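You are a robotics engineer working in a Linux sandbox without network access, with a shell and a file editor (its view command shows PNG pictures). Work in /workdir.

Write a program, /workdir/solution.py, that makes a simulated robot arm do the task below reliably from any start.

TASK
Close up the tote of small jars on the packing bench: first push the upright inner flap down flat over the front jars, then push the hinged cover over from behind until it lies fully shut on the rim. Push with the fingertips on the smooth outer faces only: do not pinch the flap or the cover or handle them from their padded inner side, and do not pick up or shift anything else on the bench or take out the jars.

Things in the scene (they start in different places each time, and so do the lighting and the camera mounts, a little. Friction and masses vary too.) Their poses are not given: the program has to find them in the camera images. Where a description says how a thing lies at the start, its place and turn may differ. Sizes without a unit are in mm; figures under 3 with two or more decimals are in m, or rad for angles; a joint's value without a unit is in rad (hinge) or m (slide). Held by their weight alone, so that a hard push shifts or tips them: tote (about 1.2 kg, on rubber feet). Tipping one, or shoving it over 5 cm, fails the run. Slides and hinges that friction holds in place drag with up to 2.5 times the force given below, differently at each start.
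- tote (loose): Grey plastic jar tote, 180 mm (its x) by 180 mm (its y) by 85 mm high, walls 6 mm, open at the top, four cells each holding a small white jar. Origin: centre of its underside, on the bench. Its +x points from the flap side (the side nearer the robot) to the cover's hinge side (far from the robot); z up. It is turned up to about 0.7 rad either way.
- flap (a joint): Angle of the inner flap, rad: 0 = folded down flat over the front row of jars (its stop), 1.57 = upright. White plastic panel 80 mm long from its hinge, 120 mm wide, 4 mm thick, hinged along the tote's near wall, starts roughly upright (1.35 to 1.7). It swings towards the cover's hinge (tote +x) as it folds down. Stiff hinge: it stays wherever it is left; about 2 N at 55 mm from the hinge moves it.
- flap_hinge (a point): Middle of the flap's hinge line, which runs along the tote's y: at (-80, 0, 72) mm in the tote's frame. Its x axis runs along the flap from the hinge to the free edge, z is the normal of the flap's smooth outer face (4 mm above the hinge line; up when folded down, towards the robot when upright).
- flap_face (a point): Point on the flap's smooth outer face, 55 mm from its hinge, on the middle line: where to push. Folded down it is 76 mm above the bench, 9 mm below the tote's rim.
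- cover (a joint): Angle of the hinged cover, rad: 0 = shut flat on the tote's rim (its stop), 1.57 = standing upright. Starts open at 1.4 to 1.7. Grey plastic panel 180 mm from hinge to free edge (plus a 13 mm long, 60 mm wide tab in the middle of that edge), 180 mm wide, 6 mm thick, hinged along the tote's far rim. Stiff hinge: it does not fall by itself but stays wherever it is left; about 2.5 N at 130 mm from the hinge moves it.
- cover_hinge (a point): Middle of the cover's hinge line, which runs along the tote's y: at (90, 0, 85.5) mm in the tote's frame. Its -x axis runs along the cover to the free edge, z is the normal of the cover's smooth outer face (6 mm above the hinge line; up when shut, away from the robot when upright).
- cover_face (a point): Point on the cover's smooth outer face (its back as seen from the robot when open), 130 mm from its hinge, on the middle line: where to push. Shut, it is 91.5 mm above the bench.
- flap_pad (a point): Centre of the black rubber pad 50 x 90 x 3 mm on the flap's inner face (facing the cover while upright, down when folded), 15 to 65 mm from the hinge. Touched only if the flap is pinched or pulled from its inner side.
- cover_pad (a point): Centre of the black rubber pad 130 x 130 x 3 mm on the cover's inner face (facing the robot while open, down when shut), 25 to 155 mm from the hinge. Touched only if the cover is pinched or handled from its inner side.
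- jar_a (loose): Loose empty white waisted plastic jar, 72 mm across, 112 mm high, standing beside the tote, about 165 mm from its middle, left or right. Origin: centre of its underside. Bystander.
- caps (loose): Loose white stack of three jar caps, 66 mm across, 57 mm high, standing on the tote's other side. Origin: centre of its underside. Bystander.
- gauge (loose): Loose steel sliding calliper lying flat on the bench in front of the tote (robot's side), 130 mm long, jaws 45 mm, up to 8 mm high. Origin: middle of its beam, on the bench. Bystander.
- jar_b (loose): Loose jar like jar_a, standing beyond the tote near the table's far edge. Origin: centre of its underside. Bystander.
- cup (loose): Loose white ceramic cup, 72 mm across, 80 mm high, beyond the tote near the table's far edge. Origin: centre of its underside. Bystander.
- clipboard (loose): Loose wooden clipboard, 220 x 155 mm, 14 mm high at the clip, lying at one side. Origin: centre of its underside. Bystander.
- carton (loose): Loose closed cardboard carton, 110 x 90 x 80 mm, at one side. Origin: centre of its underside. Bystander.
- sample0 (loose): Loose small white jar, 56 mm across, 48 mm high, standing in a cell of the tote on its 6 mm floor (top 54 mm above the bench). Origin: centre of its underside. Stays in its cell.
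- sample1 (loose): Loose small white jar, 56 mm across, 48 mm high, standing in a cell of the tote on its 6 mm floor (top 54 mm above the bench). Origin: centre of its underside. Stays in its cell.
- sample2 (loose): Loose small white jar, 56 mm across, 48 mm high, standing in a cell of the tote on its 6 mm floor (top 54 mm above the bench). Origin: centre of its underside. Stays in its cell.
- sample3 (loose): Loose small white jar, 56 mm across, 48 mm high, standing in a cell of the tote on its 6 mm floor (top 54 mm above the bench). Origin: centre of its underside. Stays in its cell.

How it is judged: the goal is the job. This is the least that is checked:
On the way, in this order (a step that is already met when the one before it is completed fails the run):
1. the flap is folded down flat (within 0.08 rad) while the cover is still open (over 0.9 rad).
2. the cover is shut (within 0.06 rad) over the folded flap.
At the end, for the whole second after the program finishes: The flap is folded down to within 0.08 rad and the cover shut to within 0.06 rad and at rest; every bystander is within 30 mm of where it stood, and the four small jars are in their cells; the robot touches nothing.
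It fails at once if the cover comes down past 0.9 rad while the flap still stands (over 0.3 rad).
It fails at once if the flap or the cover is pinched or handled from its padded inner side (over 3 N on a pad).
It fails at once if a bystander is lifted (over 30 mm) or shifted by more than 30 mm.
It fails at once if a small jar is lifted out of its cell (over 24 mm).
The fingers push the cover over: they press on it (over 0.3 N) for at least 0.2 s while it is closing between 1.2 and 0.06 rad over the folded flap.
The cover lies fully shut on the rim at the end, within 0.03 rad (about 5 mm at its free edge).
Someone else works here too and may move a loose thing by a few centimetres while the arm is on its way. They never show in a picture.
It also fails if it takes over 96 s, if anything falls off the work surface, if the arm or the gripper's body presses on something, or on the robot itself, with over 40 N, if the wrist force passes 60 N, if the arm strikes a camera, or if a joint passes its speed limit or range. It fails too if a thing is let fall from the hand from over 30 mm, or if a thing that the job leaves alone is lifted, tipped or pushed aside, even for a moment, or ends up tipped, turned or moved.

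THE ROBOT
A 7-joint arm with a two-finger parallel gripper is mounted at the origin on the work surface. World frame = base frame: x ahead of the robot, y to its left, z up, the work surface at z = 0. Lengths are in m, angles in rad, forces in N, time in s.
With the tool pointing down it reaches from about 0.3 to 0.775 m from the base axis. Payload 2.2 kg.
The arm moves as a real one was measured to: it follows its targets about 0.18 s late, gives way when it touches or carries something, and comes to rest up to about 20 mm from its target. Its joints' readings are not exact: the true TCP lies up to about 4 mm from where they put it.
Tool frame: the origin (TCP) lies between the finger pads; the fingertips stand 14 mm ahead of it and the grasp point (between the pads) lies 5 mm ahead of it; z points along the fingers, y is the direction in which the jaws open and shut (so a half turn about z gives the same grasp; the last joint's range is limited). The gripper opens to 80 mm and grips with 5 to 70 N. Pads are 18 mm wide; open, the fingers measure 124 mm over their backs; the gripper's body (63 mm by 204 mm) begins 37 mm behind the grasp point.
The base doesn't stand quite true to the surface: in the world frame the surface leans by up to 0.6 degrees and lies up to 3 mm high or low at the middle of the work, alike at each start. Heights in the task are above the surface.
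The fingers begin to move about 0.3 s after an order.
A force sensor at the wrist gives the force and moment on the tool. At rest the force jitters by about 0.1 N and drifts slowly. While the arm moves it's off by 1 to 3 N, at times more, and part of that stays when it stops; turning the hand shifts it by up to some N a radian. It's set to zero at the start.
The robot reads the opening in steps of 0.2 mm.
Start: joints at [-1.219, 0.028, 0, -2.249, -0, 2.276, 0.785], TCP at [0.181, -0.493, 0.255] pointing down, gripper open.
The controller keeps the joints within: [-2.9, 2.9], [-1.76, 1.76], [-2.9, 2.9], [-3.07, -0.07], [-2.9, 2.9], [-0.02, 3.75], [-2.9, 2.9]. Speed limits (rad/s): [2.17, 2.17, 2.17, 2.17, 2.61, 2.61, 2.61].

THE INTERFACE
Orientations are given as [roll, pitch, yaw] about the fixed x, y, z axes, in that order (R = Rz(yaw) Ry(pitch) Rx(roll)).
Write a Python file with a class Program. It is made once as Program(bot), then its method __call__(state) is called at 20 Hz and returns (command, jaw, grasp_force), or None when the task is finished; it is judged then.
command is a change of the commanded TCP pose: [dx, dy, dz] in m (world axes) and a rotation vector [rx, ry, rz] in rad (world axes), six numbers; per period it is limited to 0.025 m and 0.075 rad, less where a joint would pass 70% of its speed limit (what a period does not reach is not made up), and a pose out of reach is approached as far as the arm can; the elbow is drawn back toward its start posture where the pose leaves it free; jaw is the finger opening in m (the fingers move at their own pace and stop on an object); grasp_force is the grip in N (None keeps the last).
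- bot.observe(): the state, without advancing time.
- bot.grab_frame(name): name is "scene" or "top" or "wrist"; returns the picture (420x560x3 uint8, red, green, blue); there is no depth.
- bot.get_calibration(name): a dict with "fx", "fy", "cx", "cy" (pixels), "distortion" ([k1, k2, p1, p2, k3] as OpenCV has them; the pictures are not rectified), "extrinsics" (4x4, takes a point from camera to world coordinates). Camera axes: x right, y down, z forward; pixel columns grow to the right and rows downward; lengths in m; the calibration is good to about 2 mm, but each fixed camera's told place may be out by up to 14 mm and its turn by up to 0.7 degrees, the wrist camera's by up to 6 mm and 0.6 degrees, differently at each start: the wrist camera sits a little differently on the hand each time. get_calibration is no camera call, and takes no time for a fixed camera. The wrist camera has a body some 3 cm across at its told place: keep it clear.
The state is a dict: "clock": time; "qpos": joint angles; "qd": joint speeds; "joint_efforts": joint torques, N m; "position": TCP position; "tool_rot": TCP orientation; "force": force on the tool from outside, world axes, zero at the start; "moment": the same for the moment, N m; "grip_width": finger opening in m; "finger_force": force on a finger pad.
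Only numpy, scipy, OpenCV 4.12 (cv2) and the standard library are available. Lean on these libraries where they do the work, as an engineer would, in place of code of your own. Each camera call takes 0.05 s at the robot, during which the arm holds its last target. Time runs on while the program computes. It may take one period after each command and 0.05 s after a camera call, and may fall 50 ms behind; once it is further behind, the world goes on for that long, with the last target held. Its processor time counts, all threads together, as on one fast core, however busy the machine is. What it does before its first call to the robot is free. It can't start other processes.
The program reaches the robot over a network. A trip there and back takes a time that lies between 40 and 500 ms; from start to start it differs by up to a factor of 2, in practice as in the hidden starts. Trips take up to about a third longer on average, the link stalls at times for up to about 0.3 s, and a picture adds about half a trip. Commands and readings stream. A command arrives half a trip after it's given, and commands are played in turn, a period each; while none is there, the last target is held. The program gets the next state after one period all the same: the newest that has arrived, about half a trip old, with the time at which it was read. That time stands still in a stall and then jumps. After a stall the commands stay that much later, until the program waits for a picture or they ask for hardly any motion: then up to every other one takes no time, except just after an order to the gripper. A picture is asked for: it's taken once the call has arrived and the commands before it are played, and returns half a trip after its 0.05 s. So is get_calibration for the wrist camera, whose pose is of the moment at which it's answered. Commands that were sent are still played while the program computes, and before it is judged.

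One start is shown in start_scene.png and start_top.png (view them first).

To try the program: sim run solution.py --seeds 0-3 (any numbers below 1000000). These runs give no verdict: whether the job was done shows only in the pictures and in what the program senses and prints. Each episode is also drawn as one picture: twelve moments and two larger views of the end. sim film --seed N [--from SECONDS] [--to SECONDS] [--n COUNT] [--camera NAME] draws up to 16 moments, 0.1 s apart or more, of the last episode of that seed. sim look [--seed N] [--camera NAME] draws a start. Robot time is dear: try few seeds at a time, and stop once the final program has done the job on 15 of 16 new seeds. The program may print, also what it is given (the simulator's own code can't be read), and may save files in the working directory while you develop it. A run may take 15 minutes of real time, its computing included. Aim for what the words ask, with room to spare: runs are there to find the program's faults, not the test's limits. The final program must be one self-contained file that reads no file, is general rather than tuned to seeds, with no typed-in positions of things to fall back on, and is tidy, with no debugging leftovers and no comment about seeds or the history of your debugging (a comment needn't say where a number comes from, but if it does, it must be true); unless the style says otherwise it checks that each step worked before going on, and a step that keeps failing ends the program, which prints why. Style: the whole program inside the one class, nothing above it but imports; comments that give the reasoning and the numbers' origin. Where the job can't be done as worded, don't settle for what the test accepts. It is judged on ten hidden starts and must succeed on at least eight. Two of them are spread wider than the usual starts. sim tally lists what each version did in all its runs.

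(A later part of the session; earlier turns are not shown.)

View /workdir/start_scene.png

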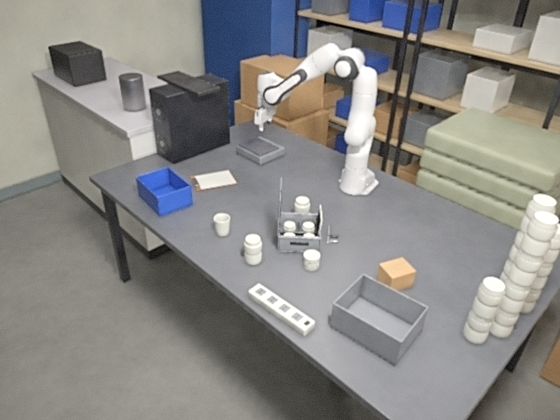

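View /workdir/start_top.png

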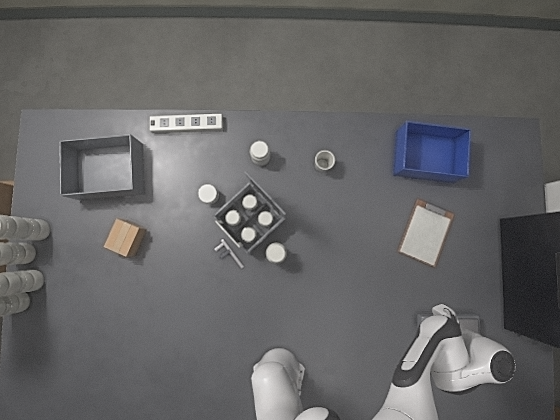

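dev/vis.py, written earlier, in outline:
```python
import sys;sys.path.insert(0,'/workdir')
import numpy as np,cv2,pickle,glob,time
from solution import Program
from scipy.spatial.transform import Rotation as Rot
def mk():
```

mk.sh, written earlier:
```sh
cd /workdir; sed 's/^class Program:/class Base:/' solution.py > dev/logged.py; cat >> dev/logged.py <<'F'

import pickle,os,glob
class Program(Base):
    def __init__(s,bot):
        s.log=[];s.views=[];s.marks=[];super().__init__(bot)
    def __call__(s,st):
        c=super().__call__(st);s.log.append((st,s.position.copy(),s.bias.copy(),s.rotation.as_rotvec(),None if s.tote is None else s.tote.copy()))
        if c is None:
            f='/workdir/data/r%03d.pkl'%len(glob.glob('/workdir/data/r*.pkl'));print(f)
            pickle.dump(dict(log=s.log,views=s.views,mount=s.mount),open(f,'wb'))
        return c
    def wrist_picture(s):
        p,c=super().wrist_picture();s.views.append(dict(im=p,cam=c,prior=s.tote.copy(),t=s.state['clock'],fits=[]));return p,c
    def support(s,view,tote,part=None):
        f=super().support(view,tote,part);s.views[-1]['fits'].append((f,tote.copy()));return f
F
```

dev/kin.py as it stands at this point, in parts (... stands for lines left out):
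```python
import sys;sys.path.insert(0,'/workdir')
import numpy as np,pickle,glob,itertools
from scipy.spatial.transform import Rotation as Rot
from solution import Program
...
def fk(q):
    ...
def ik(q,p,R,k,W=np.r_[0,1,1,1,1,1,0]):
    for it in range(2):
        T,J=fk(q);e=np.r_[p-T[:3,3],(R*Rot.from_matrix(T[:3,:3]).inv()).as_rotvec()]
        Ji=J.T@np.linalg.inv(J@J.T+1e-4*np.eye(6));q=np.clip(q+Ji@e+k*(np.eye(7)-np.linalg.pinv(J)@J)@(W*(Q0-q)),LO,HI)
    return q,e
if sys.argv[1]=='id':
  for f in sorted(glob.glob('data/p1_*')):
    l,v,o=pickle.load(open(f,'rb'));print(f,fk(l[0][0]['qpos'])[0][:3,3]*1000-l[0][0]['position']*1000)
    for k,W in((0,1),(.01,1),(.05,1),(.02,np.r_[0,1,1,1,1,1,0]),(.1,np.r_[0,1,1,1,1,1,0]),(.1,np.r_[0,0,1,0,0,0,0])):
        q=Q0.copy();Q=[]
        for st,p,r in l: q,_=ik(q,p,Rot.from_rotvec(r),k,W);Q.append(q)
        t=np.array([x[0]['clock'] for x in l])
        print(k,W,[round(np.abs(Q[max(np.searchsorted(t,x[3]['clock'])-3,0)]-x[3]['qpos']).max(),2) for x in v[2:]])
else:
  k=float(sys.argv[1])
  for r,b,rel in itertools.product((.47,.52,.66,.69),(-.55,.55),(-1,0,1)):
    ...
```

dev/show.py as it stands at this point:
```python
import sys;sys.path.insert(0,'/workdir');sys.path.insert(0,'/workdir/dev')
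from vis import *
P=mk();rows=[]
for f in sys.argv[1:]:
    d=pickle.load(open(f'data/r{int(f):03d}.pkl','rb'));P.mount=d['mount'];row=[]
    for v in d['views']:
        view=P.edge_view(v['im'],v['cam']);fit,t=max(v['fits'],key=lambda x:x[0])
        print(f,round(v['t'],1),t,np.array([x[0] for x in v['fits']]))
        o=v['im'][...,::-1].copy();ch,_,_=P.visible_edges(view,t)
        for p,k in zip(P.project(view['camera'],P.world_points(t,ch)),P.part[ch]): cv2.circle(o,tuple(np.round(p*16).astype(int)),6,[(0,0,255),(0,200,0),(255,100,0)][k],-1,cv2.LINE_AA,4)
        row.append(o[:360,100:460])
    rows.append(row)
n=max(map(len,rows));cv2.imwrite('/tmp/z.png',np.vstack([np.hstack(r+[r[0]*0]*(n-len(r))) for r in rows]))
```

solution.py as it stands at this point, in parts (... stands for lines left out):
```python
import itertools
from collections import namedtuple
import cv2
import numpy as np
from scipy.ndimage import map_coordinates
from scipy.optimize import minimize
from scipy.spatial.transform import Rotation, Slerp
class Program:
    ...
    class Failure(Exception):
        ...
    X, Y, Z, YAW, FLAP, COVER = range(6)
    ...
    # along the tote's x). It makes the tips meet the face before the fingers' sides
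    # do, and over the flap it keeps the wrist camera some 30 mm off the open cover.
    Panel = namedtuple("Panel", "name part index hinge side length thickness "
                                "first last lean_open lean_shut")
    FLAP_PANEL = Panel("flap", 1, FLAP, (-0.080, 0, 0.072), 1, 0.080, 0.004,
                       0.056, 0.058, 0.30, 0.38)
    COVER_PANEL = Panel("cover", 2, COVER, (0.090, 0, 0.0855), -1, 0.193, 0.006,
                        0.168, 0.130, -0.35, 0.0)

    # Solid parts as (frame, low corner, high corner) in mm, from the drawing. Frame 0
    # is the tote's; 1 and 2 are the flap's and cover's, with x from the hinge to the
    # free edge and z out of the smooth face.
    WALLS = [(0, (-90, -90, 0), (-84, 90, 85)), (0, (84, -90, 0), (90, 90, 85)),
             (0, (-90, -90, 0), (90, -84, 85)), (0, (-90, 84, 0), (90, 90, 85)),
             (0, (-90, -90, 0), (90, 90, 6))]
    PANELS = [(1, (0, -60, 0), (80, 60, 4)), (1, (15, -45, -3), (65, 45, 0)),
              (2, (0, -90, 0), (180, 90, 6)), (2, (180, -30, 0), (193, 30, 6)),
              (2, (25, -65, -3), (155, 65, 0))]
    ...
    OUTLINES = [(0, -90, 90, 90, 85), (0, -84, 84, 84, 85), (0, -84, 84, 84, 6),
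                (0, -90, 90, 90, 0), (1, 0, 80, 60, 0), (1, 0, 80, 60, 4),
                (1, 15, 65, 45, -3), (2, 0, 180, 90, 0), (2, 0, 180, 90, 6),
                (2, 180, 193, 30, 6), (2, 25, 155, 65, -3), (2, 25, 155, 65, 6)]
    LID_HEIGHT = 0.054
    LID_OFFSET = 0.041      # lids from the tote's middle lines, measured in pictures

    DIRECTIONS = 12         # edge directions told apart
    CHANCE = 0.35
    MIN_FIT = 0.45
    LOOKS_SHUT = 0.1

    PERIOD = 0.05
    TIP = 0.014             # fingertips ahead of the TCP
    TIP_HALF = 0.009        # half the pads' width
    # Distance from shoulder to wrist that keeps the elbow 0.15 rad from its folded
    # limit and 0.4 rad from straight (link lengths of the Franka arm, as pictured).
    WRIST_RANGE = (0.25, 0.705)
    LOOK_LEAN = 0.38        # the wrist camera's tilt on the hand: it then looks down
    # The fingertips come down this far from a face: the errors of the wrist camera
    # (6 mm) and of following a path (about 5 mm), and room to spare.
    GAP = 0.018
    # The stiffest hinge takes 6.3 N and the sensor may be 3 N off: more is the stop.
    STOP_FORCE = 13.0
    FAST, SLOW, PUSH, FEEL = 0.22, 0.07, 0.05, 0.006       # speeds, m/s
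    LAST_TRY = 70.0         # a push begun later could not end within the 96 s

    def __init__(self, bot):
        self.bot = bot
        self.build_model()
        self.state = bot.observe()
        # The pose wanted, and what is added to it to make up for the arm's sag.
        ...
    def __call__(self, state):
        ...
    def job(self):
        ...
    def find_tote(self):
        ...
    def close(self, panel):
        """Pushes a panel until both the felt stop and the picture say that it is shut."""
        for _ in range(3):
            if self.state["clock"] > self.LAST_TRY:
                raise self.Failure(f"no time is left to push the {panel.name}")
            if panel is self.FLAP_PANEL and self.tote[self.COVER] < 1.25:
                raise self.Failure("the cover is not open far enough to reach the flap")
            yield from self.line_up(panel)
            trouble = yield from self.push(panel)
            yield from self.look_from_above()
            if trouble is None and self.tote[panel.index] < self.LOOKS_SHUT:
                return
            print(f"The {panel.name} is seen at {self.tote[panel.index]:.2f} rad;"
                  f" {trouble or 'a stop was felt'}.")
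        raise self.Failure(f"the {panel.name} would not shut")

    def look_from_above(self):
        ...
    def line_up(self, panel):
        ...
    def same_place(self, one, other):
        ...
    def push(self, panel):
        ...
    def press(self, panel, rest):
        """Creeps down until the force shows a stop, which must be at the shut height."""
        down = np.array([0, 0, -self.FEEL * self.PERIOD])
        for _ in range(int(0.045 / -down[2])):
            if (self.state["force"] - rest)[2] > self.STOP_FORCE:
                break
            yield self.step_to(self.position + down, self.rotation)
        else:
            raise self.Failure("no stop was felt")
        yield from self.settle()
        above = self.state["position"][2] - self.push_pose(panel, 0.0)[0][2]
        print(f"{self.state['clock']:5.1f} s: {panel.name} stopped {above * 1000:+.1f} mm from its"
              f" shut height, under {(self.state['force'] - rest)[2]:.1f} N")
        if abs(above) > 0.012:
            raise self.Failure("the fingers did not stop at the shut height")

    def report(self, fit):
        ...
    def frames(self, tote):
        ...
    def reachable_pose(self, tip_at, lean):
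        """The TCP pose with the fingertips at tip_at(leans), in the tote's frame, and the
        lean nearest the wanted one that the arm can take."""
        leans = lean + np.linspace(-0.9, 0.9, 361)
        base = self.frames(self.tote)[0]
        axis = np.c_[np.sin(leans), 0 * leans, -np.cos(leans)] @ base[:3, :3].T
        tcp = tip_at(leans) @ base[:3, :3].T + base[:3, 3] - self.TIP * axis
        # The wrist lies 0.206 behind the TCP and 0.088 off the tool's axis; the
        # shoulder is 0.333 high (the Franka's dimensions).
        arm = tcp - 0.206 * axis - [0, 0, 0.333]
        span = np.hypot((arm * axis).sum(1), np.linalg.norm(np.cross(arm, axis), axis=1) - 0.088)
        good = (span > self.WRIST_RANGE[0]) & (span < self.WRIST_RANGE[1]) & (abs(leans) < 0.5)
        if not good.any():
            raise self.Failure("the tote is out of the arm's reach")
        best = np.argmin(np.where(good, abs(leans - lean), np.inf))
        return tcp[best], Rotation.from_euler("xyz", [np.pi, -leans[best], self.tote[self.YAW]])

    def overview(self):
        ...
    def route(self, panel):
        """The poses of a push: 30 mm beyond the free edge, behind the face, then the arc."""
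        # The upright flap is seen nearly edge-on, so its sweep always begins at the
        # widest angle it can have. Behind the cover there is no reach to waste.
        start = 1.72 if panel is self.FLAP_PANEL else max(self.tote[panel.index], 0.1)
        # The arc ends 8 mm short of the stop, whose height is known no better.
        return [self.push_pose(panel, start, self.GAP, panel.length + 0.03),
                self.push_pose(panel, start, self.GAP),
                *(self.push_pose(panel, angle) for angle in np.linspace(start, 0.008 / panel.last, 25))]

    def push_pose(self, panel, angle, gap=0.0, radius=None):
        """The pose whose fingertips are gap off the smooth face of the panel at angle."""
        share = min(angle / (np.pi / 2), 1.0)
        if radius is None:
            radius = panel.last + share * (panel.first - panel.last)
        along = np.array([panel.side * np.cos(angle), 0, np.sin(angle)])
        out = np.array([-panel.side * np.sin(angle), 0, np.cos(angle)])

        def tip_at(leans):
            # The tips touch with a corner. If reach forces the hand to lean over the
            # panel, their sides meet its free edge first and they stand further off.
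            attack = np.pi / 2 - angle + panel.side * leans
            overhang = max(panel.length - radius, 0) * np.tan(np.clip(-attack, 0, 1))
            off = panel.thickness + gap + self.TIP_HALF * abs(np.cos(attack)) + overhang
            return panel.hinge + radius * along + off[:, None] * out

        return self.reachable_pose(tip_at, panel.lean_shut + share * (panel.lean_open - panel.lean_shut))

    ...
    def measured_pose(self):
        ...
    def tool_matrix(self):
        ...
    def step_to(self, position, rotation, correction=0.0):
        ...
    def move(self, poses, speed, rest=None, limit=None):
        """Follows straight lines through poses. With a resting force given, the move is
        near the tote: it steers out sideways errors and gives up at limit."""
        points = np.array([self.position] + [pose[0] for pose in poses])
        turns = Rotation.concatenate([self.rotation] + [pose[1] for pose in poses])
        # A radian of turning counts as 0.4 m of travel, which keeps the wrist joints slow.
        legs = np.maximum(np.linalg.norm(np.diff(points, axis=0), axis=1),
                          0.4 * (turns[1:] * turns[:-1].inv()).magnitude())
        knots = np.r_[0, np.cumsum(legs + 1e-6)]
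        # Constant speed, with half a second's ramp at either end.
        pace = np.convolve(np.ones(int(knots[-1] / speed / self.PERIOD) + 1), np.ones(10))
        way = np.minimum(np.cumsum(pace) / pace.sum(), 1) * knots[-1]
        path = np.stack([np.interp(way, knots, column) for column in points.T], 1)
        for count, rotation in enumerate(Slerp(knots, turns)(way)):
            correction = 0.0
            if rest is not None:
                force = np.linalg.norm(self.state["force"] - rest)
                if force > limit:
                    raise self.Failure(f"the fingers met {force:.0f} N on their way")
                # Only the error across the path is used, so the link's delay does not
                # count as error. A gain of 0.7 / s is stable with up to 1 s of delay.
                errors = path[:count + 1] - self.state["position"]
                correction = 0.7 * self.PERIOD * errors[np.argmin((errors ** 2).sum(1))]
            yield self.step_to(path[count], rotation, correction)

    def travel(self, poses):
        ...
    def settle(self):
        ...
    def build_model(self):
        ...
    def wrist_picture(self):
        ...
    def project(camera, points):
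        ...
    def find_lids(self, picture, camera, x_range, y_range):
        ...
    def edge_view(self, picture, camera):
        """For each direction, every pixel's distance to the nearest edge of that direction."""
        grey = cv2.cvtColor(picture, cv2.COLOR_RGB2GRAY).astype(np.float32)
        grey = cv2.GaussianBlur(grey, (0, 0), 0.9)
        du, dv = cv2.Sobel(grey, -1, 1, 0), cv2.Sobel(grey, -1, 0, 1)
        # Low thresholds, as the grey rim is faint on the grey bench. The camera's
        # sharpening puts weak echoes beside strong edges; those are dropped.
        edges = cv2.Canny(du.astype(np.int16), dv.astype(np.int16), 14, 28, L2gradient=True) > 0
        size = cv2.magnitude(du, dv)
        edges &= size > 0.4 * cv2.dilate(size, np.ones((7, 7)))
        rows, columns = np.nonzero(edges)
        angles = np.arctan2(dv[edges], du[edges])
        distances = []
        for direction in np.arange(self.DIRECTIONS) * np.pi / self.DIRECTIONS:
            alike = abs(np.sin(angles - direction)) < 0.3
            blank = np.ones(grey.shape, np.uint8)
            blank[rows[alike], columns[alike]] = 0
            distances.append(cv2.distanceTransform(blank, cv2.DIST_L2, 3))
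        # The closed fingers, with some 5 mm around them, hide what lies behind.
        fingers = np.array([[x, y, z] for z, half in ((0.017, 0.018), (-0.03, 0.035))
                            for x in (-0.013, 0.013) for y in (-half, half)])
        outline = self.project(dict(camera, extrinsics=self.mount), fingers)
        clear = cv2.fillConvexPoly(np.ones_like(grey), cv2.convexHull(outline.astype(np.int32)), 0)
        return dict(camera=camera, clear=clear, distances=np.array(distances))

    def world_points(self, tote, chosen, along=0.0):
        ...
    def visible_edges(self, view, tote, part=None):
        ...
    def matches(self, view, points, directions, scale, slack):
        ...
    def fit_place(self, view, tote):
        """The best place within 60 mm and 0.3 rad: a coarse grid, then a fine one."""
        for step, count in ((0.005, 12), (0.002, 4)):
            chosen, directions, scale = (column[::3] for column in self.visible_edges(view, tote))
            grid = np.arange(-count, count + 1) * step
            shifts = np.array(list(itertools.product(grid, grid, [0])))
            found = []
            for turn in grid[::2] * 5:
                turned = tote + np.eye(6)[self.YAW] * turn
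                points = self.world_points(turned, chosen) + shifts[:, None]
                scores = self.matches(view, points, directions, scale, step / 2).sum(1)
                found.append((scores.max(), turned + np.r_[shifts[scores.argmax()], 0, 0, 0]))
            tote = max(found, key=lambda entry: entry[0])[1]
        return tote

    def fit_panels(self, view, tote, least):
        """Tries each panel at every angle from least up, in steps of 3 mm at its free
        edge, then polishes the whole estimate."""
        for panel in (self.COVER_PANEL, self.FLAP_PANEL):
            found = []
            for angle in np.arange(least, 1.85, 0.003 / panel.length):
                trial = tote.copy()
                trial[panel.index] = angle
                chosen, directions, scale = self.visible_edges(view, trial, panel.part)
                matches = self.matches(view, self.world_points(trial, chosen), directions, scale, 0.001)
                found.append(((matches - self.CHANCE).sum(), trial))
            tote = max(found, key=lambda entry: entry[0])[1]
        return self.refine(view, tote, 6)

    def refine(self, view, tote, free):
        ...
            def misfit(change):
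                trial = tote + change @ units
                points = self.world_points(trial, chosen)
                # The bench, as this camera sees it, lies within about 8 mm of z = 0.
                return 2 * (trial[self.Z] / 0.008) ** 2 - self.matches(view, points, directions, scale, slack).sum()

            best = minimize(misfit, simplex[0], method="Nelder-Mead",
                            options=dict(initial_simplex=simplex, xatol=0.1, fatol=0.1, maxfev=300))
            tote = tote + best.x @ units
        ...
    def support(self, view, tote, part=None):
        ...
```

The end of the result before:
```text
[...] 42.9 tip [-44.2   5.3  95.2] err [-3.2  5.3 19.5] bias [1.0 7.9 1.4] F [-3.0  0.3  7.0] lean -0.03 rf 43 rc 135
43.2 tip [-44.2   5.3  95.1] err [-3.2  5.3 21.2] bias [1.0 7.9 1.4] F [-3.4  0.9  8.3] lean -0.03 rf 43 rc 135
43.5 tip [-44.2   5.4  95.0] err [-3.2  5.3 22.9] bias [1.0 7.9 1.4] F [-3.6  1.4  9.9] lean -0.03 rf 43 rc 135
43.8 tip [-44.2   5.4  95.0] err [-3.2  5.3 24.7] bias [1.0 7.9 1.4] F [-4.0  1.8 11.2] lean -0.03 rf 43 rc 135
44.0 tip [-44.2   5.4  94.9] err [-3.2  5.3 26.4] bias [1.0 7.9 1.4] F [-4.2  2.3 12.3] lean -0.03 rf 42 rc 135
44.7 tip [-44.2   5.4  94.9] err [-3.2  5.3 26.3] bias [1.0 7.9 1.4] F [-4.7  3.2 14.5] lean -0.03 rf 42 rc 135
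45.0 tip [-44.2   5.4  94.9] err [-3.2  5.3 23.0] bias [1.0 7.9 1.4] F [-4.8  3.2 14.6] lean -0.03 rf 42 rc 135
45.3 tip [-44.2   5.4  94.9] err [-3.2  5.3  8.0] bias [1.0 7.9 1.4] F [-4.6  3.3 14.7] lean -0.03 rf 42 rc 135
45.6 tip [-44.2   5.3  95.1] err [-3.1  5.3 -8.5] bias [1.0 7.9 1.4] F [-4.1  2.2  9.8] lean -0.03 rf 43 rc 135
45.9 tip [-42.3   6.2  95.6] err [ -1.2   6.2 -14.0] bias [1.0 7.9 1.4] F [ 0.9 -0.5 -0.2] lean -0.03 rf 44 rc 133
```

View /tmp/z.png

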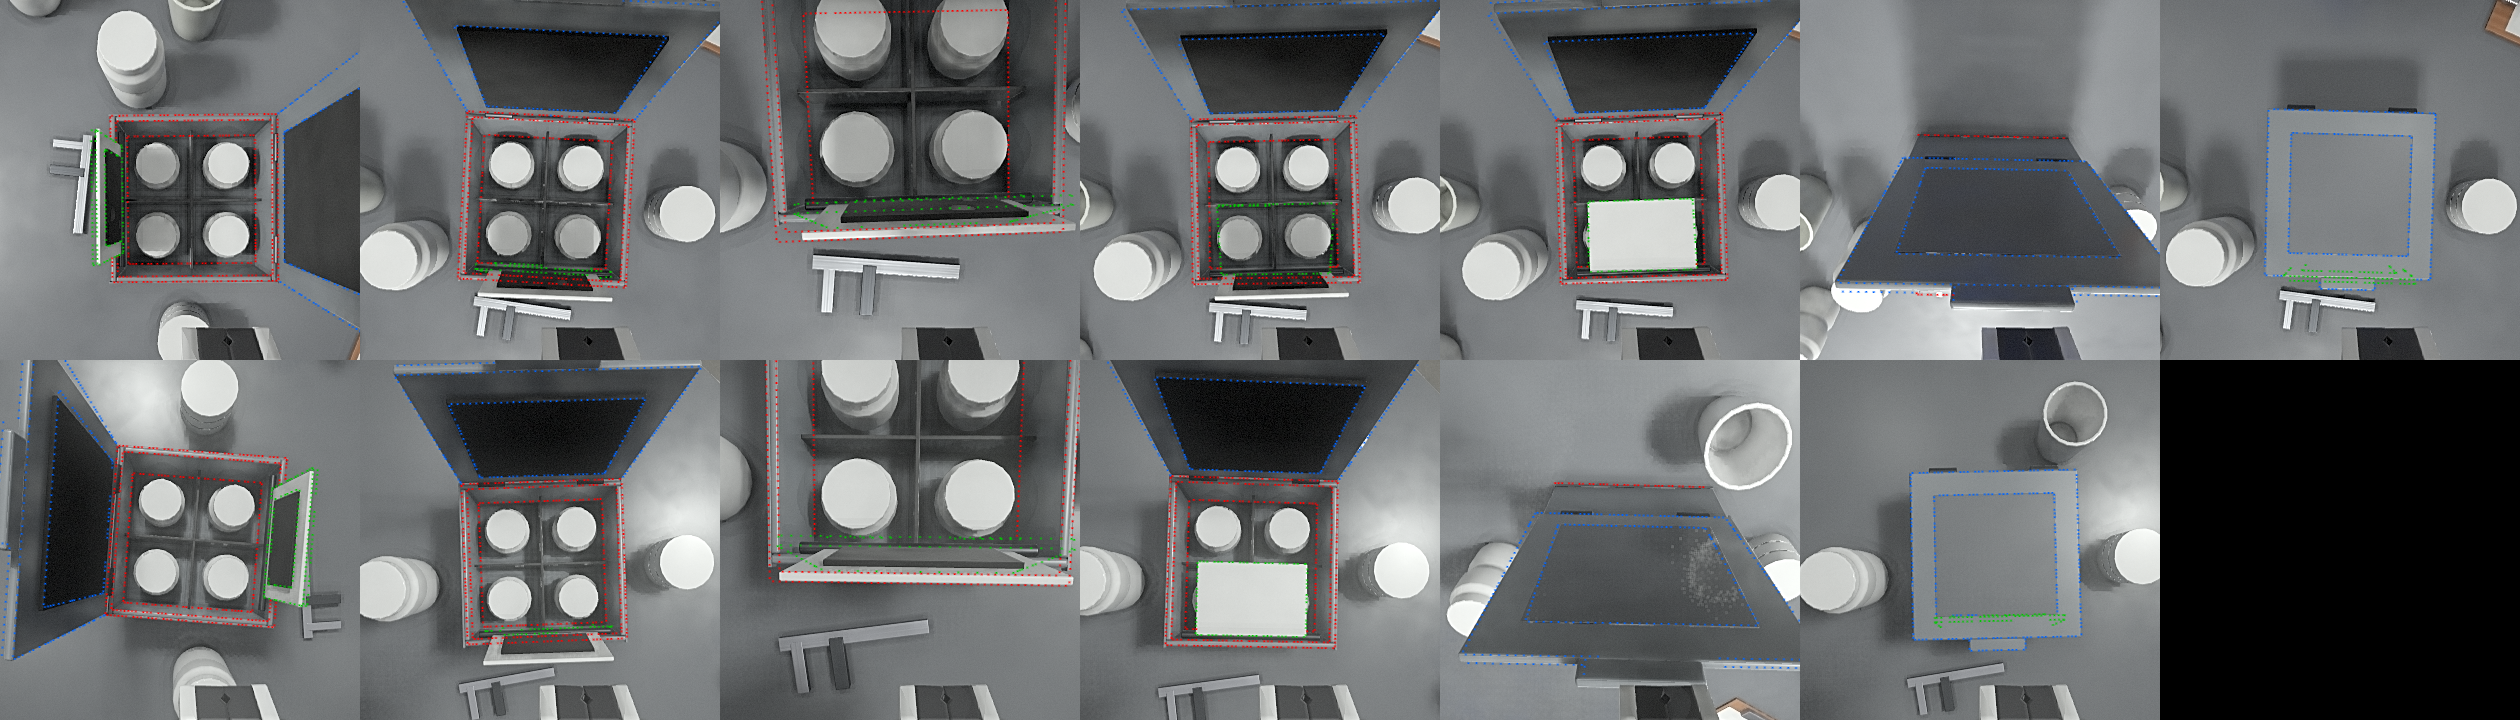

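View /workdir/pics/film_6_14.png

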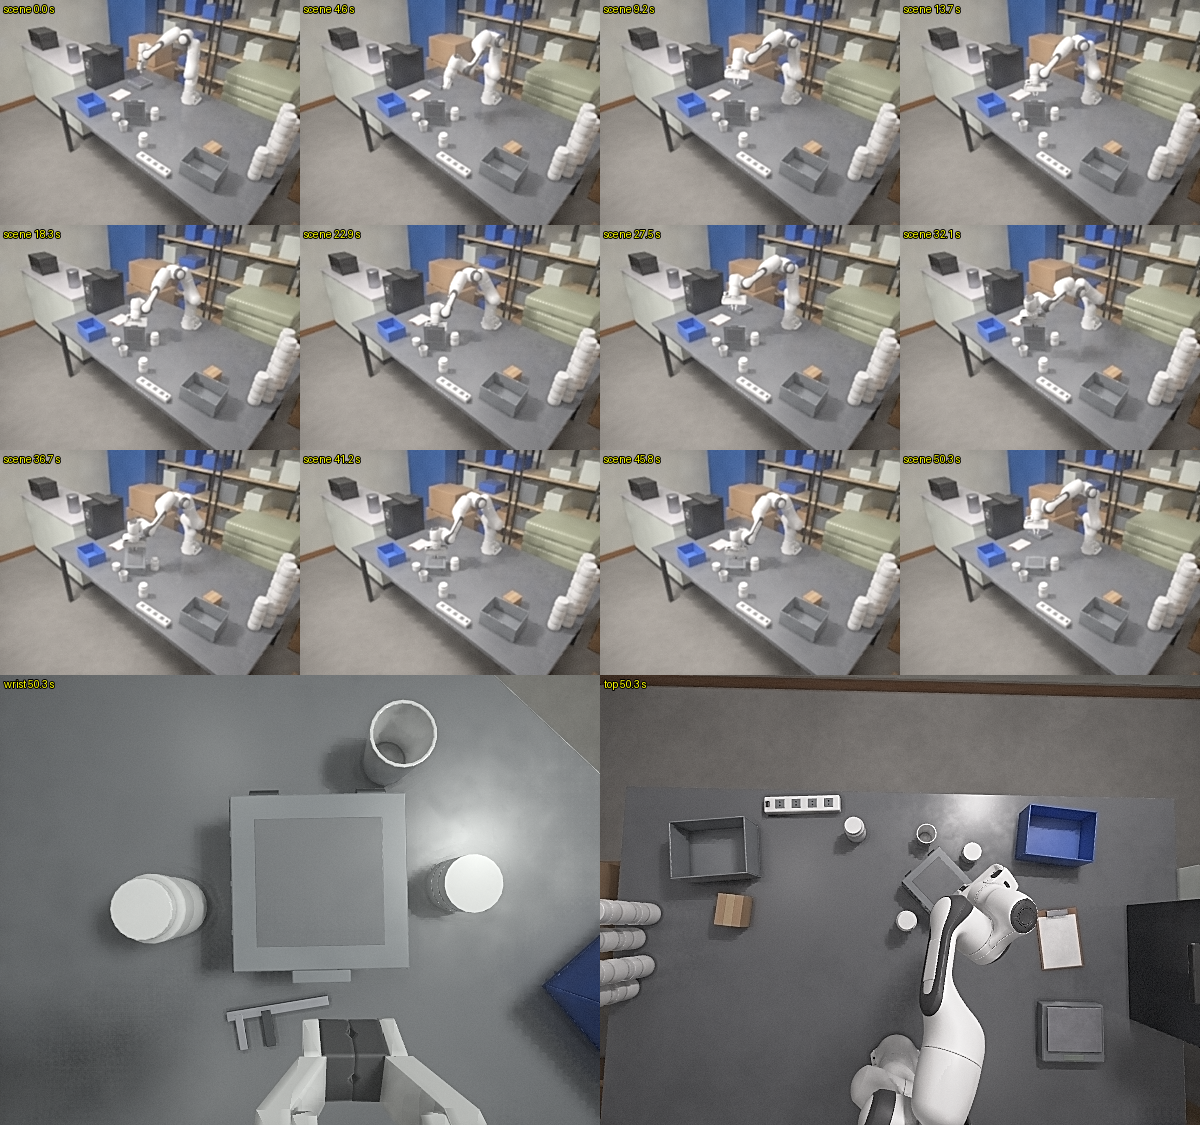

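```bash
cd /workdir; python3 - <<'E'
s=open('solution.py').read()
# whiteness for the flap
s=s.replace('''        return dict(camera=camera, clear=clear, distances=np.array(distances))''','''        # Only the flap's edges have something white beside them.
        white = np.minimum(cv2.dilate(grey, np.ones((5, 5))) / np.percentile(grey, 99.5), 1) ** 2
        return dict(camera=camera, clear=clear, white=white, distances=np.array(distances))''')
s=s.replace('''                matches = self.matches(view, self.world_points(trial, chosen), directions, scale, 0.001)
                found.append(((matches - self.CHANCE).sum(), trial))
''','''                points = self.world_points(trial, chosen)
                matches = self.matches(view, points, directions, scale, 0.001)
                if panel is self.FLAP_PANEL:
                    pixels = self.project(view["camera"], points)
                    matches *= map_coordinates(view["white"], pixels.T[::-1], order=0)
                found.append(((matches - self.CHANCE).sum(), trial))
''')
s=s.replace('''            tote = max(found, key=lambda entry: entry[0])[1]
        return self.refine(view, tote, 6)''','''            tote = max(found, key=lambda entry: entry[0])[1]
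            if tote[self.COVER] < 0.9:      # the cover hides the flap
                break
        return self.refine(view, tote, 6)''')
s=s.replace("return 2 * (trial[self.Z] / 0.008) ** 2","return (trial[self.Z] / 0.003) ** 2")
# route
i=s.index("        # The arc ends 8 mm");j=s.index("        along = np.array([panel.side")
s=s[:i]+'''        # The arc ends 4 mm short of the stop, whose height is known no better. The
        # fingertips slide towards the hinge soonest, while the push is most level.
        angles = np.linspace(start, 0.004 / panel.last, 25)
        radii = panel.last + (panel.first - panel.last) * (angles / max(start, 1.4)) ** 2.5
        return [self.push_pose(panel, start, panel.length + 0.03, self.GAP),
                self.push_pose(panel, start, radii[0], self.GAP),
                *(self.push_pose(panel, angle, radius) for angle, radius in zip(angles, radii))]

    def push_pose(self, panel, angle, radius, gap=0.0):
        """The pose with the fingertips radius from the hinge and gap off the smooth face."""
        share = min(angle / (np.pi / 2), 1.0)
'''+s[j:]
s=s.replace("self.push_pose(panel, 0.0)[0][2]","self.push_pose(panel, 0.0, panel.last)[0][2]")
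s=s.replace("0.168, 0.130","0.171, 0.130").replace("0.05, 0.006 ","0.05, 0.009 ").replace("int(0.045 / -down[2])","int(0.06 / -down[2])").replace("abs(above) > 0.012","abs(above) > 0.009")
s=s.replace('''        base = self.frames(self.tote)[0]
        axis = np.c_[np.sin(leans), 0 * leans, -np.cos(leans)] @ base[:3, :3].T
        tcp = tip_at(leans) @ base[:3, :3].T + base[:3, 3] - self.TIP * axis
''','''        x, y, _, yaw = self.tote[:4]
        turn = Rotation.from_euler("z", yaw)
        axis = turn.apply(np.c_[np.sin(leans), 0 * leans, -np.cos(leans)])
        tcp = turn.apply(tip_at(leans)) + [x, y, 0] - self.TIP * axis
''')
s=s.replace('''        return tcp[best], Rotation.from_euler("xyz", [np.pi, -leans[best], self.tote[self.YAW]])''','''        # Leaning forward on a tote turned far to the right would run the last joint
        # into its limit; the hand then stays turned back about its own axis.
        spare = max(np.arctan2(y, x) - yaw - 0.85, 0) if lean > 0 else 0
        return tcp[best], Rotation.from_euler("ZYXZ"[:3], [yaw, -leans[best], np.pi]) * Rotation.from_euler("z", -spare)''').replace('"ZYXZ"[:3]','"ZYX"')
s=s.replace('''                errors = path[:count + 1] - self.state["position"]
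                correction = 0.7 * self.PERIOD * errors[np.argmin((errors ** 2).sum(1))]
''','''                # The first 4 mm are let be: fingertips that stick would only be strained.
                errors = path[:count + 1] - self.state["position"]
                error = errors[np.argmin((errors ** 2).sum(1))]
                correction = 0.7 * self.PERIOD * error * (1 - 0.004 / max(np.linalg.norm(error), 0.004))
''')
s=s.replace("LAST_TRY = 70.0","LAST_TRY = 68.0")
open('solution.py','w').write(s)
s=open('dev/kin.py').read()
s=s.replace("(.47,.52,.66,.69),(-.55,.55),(-1,0,1)","(.48,.55,.66),(-.3,.55),(-1.35,-1.15,-.85,0,1.3)").replace(",.25)",",.22)")
open('dev/kin.py','w').write(s)
E
python3 dev/kin.py 0.02
cat > dev/refit.py <<'E'
import sys;sys.path.insert(0,'/workdir');sys.path.insert(0,'/workdir/dev')
from vis import *
P=mk()
for f in sys.argv[1:]:
    d=pickle.load(open(f'data/r{int(f):03d}.pkl','rb'));P.mount=d['mount']
    for v in d['views']:
        view=P.edge_view(v['im'],v['cam']);fit,t=max(v['fits'],key=lambda x:x[0])
        if v['cam']['extrinsics'][2,3]>.42:
            u=P.fit_panels(view,P.fit_place(view,t+[.02,-.03,0,.08,0,0]),0);print(f,round(v['t'],1),t,u,round(P.support(view,u),2))
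E
python3 dev/refit.py 0 1
```

```text
0.48 -0.3 -1.35 margin [1.68 1.3  2.32 0.56 2.11 1.06 0.46] speed 0.62 err 0.2 leans [ 0.26  0.26  0.33 -0.35 -0.35 -0.35 -0.32 -0.25]
0.48 -0.3 -1.15 margin [1.68 1.25 2.32 0.49 1.97 1.05 0.34] speed 0.63 err 0.2 leans [ 0.29  0.29  0.36 -0.35 -0.35 -0.35 -0.32 -0.25]
0.48 -0.3 -0.85 margin [1.68 1.18 2.35 0.31 1.74 0.93 0.16] speed 1.01 err 0.3 leans [ 0.3   0.3   0.38 -0.35 -0.35 -0.35 -0.32 -0.25]
0.48 -0.3 0 margin [1.68 1.13 2.69 0.14 2.68 0.39 2.06] speed 1.30 err 0.4 leans [ 0.09  0.1   0.38 -0.35 -0.35 -0.35 -0.32 -0.25]
0.48 -0.3 1.3 margin [1.68 1.44 2.59 0.56 2.12 1.06 1.58] speed 0.79 err 0.2 leans [ 0.3   0.3   0.38 -0.35 -0.35 -0.35 -0.32 -0.25]
0.48 0.55 -1.35 margin [1.68 0.71 2.17 0.2  2.1  1.06 0.45] speed 0.69 err 0.3 leans [ 0.26  0.26  0.33 -0.35 -0.35 -0.35 -0.32 -0.25]
0.48 0.55 -1.15 margin [1.68 0.67 2.2  0.18 1.96 1.05 0.33] speed 0.69 err 0.3 leans [ 0.29  0.29  0.36 -0.35 -0.35 -0.35 -0.32 -0.25]
0.48 0.55 -0.85 margin [1.68 0.64 2.26 0.15 1.73 0.94 0.16] speed 1.04 err 0.3 leans [ 0.3   0.3   0.38 -0.35 -0.35 -0.35 -0.32 -0.25]
0.48 0.55 0 margin [1.68 0.7  2.59 0.15 2.53 0.39 2.04] speed 1.30 err 0.6 leans [ 0.09  0.1   0.38 -0.35 -0.35 -0.35 -0.32 -0.25]
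0.48 0.55 1.3 margin [1.68 1.09 2.59 0.4  2.13 1.06 1.58] speed 0.79 err 0.2 leans [ 0.3   0.3   0.38 -0.35 -0.35 -0.35 -0.32 -0.25]
0.55 -0.3 -1.35 margin [1.68 1.36 2.37 0.66 2.26 1.15 0.56] speed 0.60 err 0.2 leans [ 0.26  0.26  0.33 -0.35 -0.35 -0.35 -0.32 -0.25]
0.55 -0.3 -1.15 margin [1.68 1.33 2.35 0.63 2.15 1.08 0.49] speed 0.66 err 0.2 leans [ 0.29  0.29  0.36 -0.35 -0.35 -0.35 -0.32 -0.25]
0.55 -0.3 -0.85 margin [1.68 1.17 2.36 0.53 1.99 0.93 0.38] speed 1.11 err 0.3 leans [ 0.3   0.3   0.38 -0.35 -0.35 -0.35 -0.32 -0.25]
0.55 -0.3 0 margin [1.68 0.9  2.65 0.23 2.71 0.5  2.05] speed 1.68 err 0.6 leans [ 0.3   0.3   0.38 -0.27 -0.35 -0.35 -0.32 -0.25]
0.55 -0.3 1.3 margin [1.68 1.36 2.68 0.78 2.3  1.14 1.72] speed 0.78 err 0.2 leans [ 0.3   0.3   0.38 -0.35 -0.35 -0.35 -0.32 -0.25]
0.55 0.55 -1.35 margin [1.68 0.83 2.14 0.26 2.24 1.15 0.54] speed 0.72 err 0.2 leans [ 0.26  0.26  0.33 -0.35 -0.35 -0.35 -0.32 -0.25]
0.55 0.55 -1.15 margin [1.68 0.8  2.15 0.24 2.13 1.09 0.47] speed 0.66 err 0.2 leans [ 0.29  0.29  0.36 -0.35 -0.35 -0.35 -0.32 -0.25]
0.55 0.55 -0.85 margin [1.68 0.78 2.2  0.21 1.97 0.94 0.37] speed 1.11 err 0.3 leans [ 0.3   0.3   0.38 -0.35 -0.35 -0.35 -0.32 -0.25]
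0.55 0.55 0 margin [1.68 0.84 2.57 0.23 2.56 0.5  2.03] speed 1.68 err 0.6 leans [ 0.3   0.3   0.38 -0.27 -0.35 -0.35 -0.32 -0.25]
0.55 0.55 1.3 margin [1.68 1.15 2.68 0.45 2.3  1.14 1.72] speed 0.78 err 0.2 leans [ 0.3   0.3   0.38 -0.35 -0.35 -0.35 -0.32 -0.25]
0.66 -0.3 -1.35 margin [1.68 1.07 2.51 0.79 2.4  1.3  0.7 ] speed 0.61 err 0.1 leans [ 0.26  0.26  0.33 -0.35 -0.35 -0.35 -0.32 -0.25]
0.66 -0.3 -1.15 margin [1.68 0.87 2.49 0.77 2.4  1.19 0.67] speed 1.04 err 0.3 leans [ 0.29  0.29  0.36 -0.23 -0.35 -0.35 -0.32 -0.25]
0.66 -0.3 -0.85 margin [1.68 0.87 2.47 0.74 2.34 1.01 0.61] speed 1.32 err 0.4 leans [ 0.3   0.3   0.38  0.01 -0.08 -0.16 -0.32 -0.25]
0.66 -0.3 0 margin [1.68 0.84 2.62 0.58 2.78 0.69 2.05] speed 1.50 err 0.5 leans [ 0.3   0.3   0.38  0.19  0.14  0.05 -0.16 -0.25]
0.66 -0.3 1.3 margin [1.68 1.02 2.66 0.82 2.52 1.26 1.9 ] speed 0.85 err 0.2 leans [ 0.3   0.3   0.38 -0.35 -0.35 -0.35 -0.32 -0.25]
0.66 0.55 -1.35 margin [1.68 0.98 2.19 0.34 2.33 1.31 0.7 ] speed 0.77 err 0.3 leans [ 0.26  0.26  0.33 -0.35 -0.35 -0.35 -0.32 -0.25]
0.66 0.55 -1.15 margin [1.68 0.87 2.19 0.32 2.34 1.19 0.65] speed 1.04 err 0.3 leans [ 0.29  0.29  0.36 -0.23 -0.35 -0.35 -0.32 -0.25]
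0.66 0.55 -0.85 margin [1.68 0.87 2.21 0.3  2.3  1.02 0.58] speed 1.32 err 0.4 leans [ 0.3   0.3   0.38  0.01 -0.08 -0.16 -0.32 -0.25]
0.66 0.55 0 margin [1.68 0.84 2.53 0.32 2.59 0.69 2.03] speed 1.50 err 0.5 leans [ 0.3   0.3   0.38  0.18  0.14  0.05 -0.16 -0.25]
0.66 0.55 1.3 margin [1.68 1.02 2.66 0.51 2.47 1.26 1.89] speed 0.85 err 0.2 leans [ 0.3   0.3   0.38 -0.35 -0.35 -0.35 -0.32 -0.25]
0 5.8 [ 0.601 -0.2   -0.    -1.136  1.697  1.632] [ 0.601 -0.2   -0.    -1.136  1.698  1.632] 0.79
0 10.8 [ 0.608 -0.195  0.007 -1.152  1.364  1.624] [ 0.608 -0.195  0.005 -1.15   1.803  1.609] 0.76
0 16.2 [ 0.609 -0.195  0.006 -1.152  0.372  1.605] [ 0.609 -0.194  0.007 -1.151  1.749  1.606] 0.74
0 34.4 [ 0.609 -0.195  0.006 -1.147 -0.17   1.605] [ 0.609 -0.195  0.006 -1.148 -0.175  1.606] 0.78
0 57.1 [ 0.608 -0.195  0.001 -1.143  1.537  0.004] [ 0.608 -0.195  0.001 -1.143  1.516  0.008] 0.76
1 5.7 [ 0.619 -0.136  0.007  0.743  1.739  1.625] [ 0.619 -0.136  0.007  0.744  1.742  1.626] 0.77
1 10.4 [ 0.616 -0.143 -0.005  0.743  1.369  1.668] [ 0.614 -0.142  0.001  0.738  1.735  1.655] 0.77
1 26.9 [ 0.614 -0.141 -0.002  0.736  0.017  1.667] [ 0.614 -0.141 -0.002  0.736  0.024  1.667] 0.81
1 48.5 [ 0.615 -0.142 -0.008  0.737  1.306  0.042] [ 0.614 -0.142 -0.006  0.739  1.299  0.021] 0.81
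```

```bash
cd /workdir; python3 - <<'E'
s=open('solution.py').read()
s=s.replace("self.tote[panel.index] < self.LOOKS_SHUT","self.tote[panel.index] * panel.length < self.LOOKS_SHUT").replace("LOOKS_SHUT = 0.1","LOOKS_SHUT = 0.015")
open('solution.py','w').write(s)
E
sh dev/mk.sh; for s in 28 10 30 25; do sim run dev/logged.py --seeds $s; done; python3 dev/show.py 2 3 4 5
```

View /tmp/z.png

```text
seed 28: ran (51.2 s, 1.87 s of it while the program computed)
  peaks (forces smoothed over 0.04 s; joint_speed as a share of its limit): {'wrist_N': 19.57, 'joint_speed': 0.34}
  printed:
      7.8 s: tote at (0.458, 0.278, -0.000) turned -0.70, flap 1.65, cover 1.68, fit 0.73
     12.8 s: tote at (0.467, 0.275, 0.001) turned -0.71, flap 1.67, cover 1.65, fit 0.77
     25.1 s: flap stopped -1.6 mm from its shut height, under 16.5 N
     29.2 s: tote at (0.467, 0.275, 0.000) turned -0.71, flap -0.10, cover 1.66, fit 0.75
     45.4 s: cover stopped -1.1 mm from its shut height, under 17.7 N
     49.4 s: tote at (0.466, 0.275, -0.000) turned -0.70, flap -0.03, cover -0.03, fit 0.89
    Done: the flap is down and the cover is shut.
    /workdir/data/r002.pkl
seed 28 drawn, picture: /workdir/pics/film_7_28.png
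1 run
seed 10: ran (44.32 s, 1.51 s of it while the program computed)
  peaks (forces smoothed over 0.04 s; joint_speed as a share of its limit): {'wrist_N': 19.45, 'joint_speed': 0.62}
  printed:
      6.0 s: tote at (0.617, -0.139, 0.001) turned -0.50, flap 1.48, cover 1.45, fit 0.75
     18.0 s: flap stopped -0.8 mm from its shut height, under 15.7 N
     22.0 s: tote at (0.617, -0.138, 0.001) turned -0.50, flap -0.17, cover 1.44, fit 0.84
     38.5 s: cover stopped +1.0 mm from its shut height, under 16.2 N
     42.6 s: tote at (0.616, -0.138, -0.002) turned -0.50, flap -0.07, cover -0.02, fit 0.88
    Done: the flap is down and the cover is shut.
    /workdir/data/r003.pkl
seed 10 drawn, picture: /workdir/pics/film_8_10.png
1 run
seed 30: ran (40.88 s, 1.52 s of it while the program computed)
  peaks (forces smoothed over 0.04 s; joint_speed as a share of its limit): {'wrist_N': 18.83, 'joint_speed': 0.6}
  printed:
      5.5 s: tote at (0.518, -0.033, -0.000) turned -0.00, flap 1.64, cover 1.66, fit 0.79
     16.4 s: flap stopped -1.1 mm from its shut height, under 15.0 N
     20.2 s: tote at (0.520, -0.032, 0.000) turned -0.00, flap -0.20, cover 1.66, fit 0.84
     35.3 s: cover stopped -0.1 mm from its shut height, under 16.7 N
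     39.2 s: tote at (0.519, -0.032, -0.003) turned -0.00, flap -0.14, cover -0.01, fit 0.88
    Done: the flap is down and the cover is shut.
    /workdir/data/r004.pkl
seed 30 drawn, picture: /workdir/pics/film_9_30.png
1 run
seed 25: ran (39.73 s, 1.48 s of it while the program computed)
  peaks (forces smoothed over 0.04 s; joint_speed as a share of its limit): {'wrist_N': 22.91, 'joint_speed': 0.45}
  printed:
      4.0 s: tote at (0.424, -0.302, 0.001) turned -0.49, flap 1.42, cover 1.41, fit 0.78
     14.7 s: flap stopped -0.6 mm from its shut height, under 16.0 N
     19.7 s: tote at (0.422, -0.301, 0.002) turned -0.49, flap -0.14, cover 1.41, fit 0.80
     34.0 s: cover stopped +0.1 mm from its shut height, under 17.1 N
     38.0 s: tote at (0.422, -0.302, 0.001) turned -0.49, flap -0.06, cover -0.03, fit 0.88
    Done: the flap is down and the cover is shut.
    /workdir/data/r005.pkl
seed 25 drawn, picture: /workdir/pics/film_10_25.png
1 run
2 7.8 [ 0.458  0.278 -0.    -0.701  1.65   1.682] [0.734 0.329 0.4  ]
2 12.8 [ 0.467  0.275  0.001 -0.713  1.675  1.646] [0.769 0.557 0.398]
2 15.8 [ 0.463  0.273 -0.001 -0.721  1.675  1.646] [0.678]
2 29.2 [ 0.467  0.275  0.    -0.714 -0.102  1.655] [0.752]
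2 33.4 [ 0.462  0.275 -0.008 -0.741 -0.102  1.655] [0.774]
2 49.4 [ 0.466  0.275 -0.    -0.703 -0.031 -0.029] [0.888]
3 6.0 [ 0.617 -0.139  0.001 -0.502  1.478  1.446] [0.492 0.754 0.285]
3 8.9 [ 0.615 -0.136 -0.    -0.493  1.478  1.446] [0.823]
3 22.0 [ 0.617 -0.138  0.001 -0.501 -0.172  1.443] [0.836]
3 26.5 [ 0.613 -0.14  -0.002 -0.538 -0.172  1.443] [0.736]
3 42.6 [ 0.616 -0.138 -0.002 -0.501 -0.068 -0.023] [0.878]
4 5.5 [ 0.518 -0.033 -0.    -0.002  1.641  1.662] [0.297 0.787 0.541]
4 8.1 [ 0.518 -0.031 -0.    -0.002  1.641  1.662] [0.809]
4 20.2 [ 0.52  -0.032  0.    -0.002 -0.203  1.66 ] [0.845]
4 23.9 [ 0.516 -0.03  -0.001 -0.075 -0.203  1.66 ] [0.73]
4 39.2 [ 0.519 -0.032 -0.003 -0.003 -0.137 -0.013] [0.88]
5 4.0 [ 0.424 -0.302  0.001 -0.489  1.421  1.406] [0.46  0.785 0.329]
5 6.6 [ 0.424 -0.301  0.002 -0.479  1.421  1.406] [0.815]
5 19.7 [ 0.422 -0.301  0.002 -0.486 -0.137  1.411] [0.803]
5 23.3 [ 0.42  -0.305  0.001 -0.517 -0.137  1.411] [0.771]
5 38.0 [ 0.422 -0.302  0.001 -0.486 -0.059 -0.03 ] [0.882]
```

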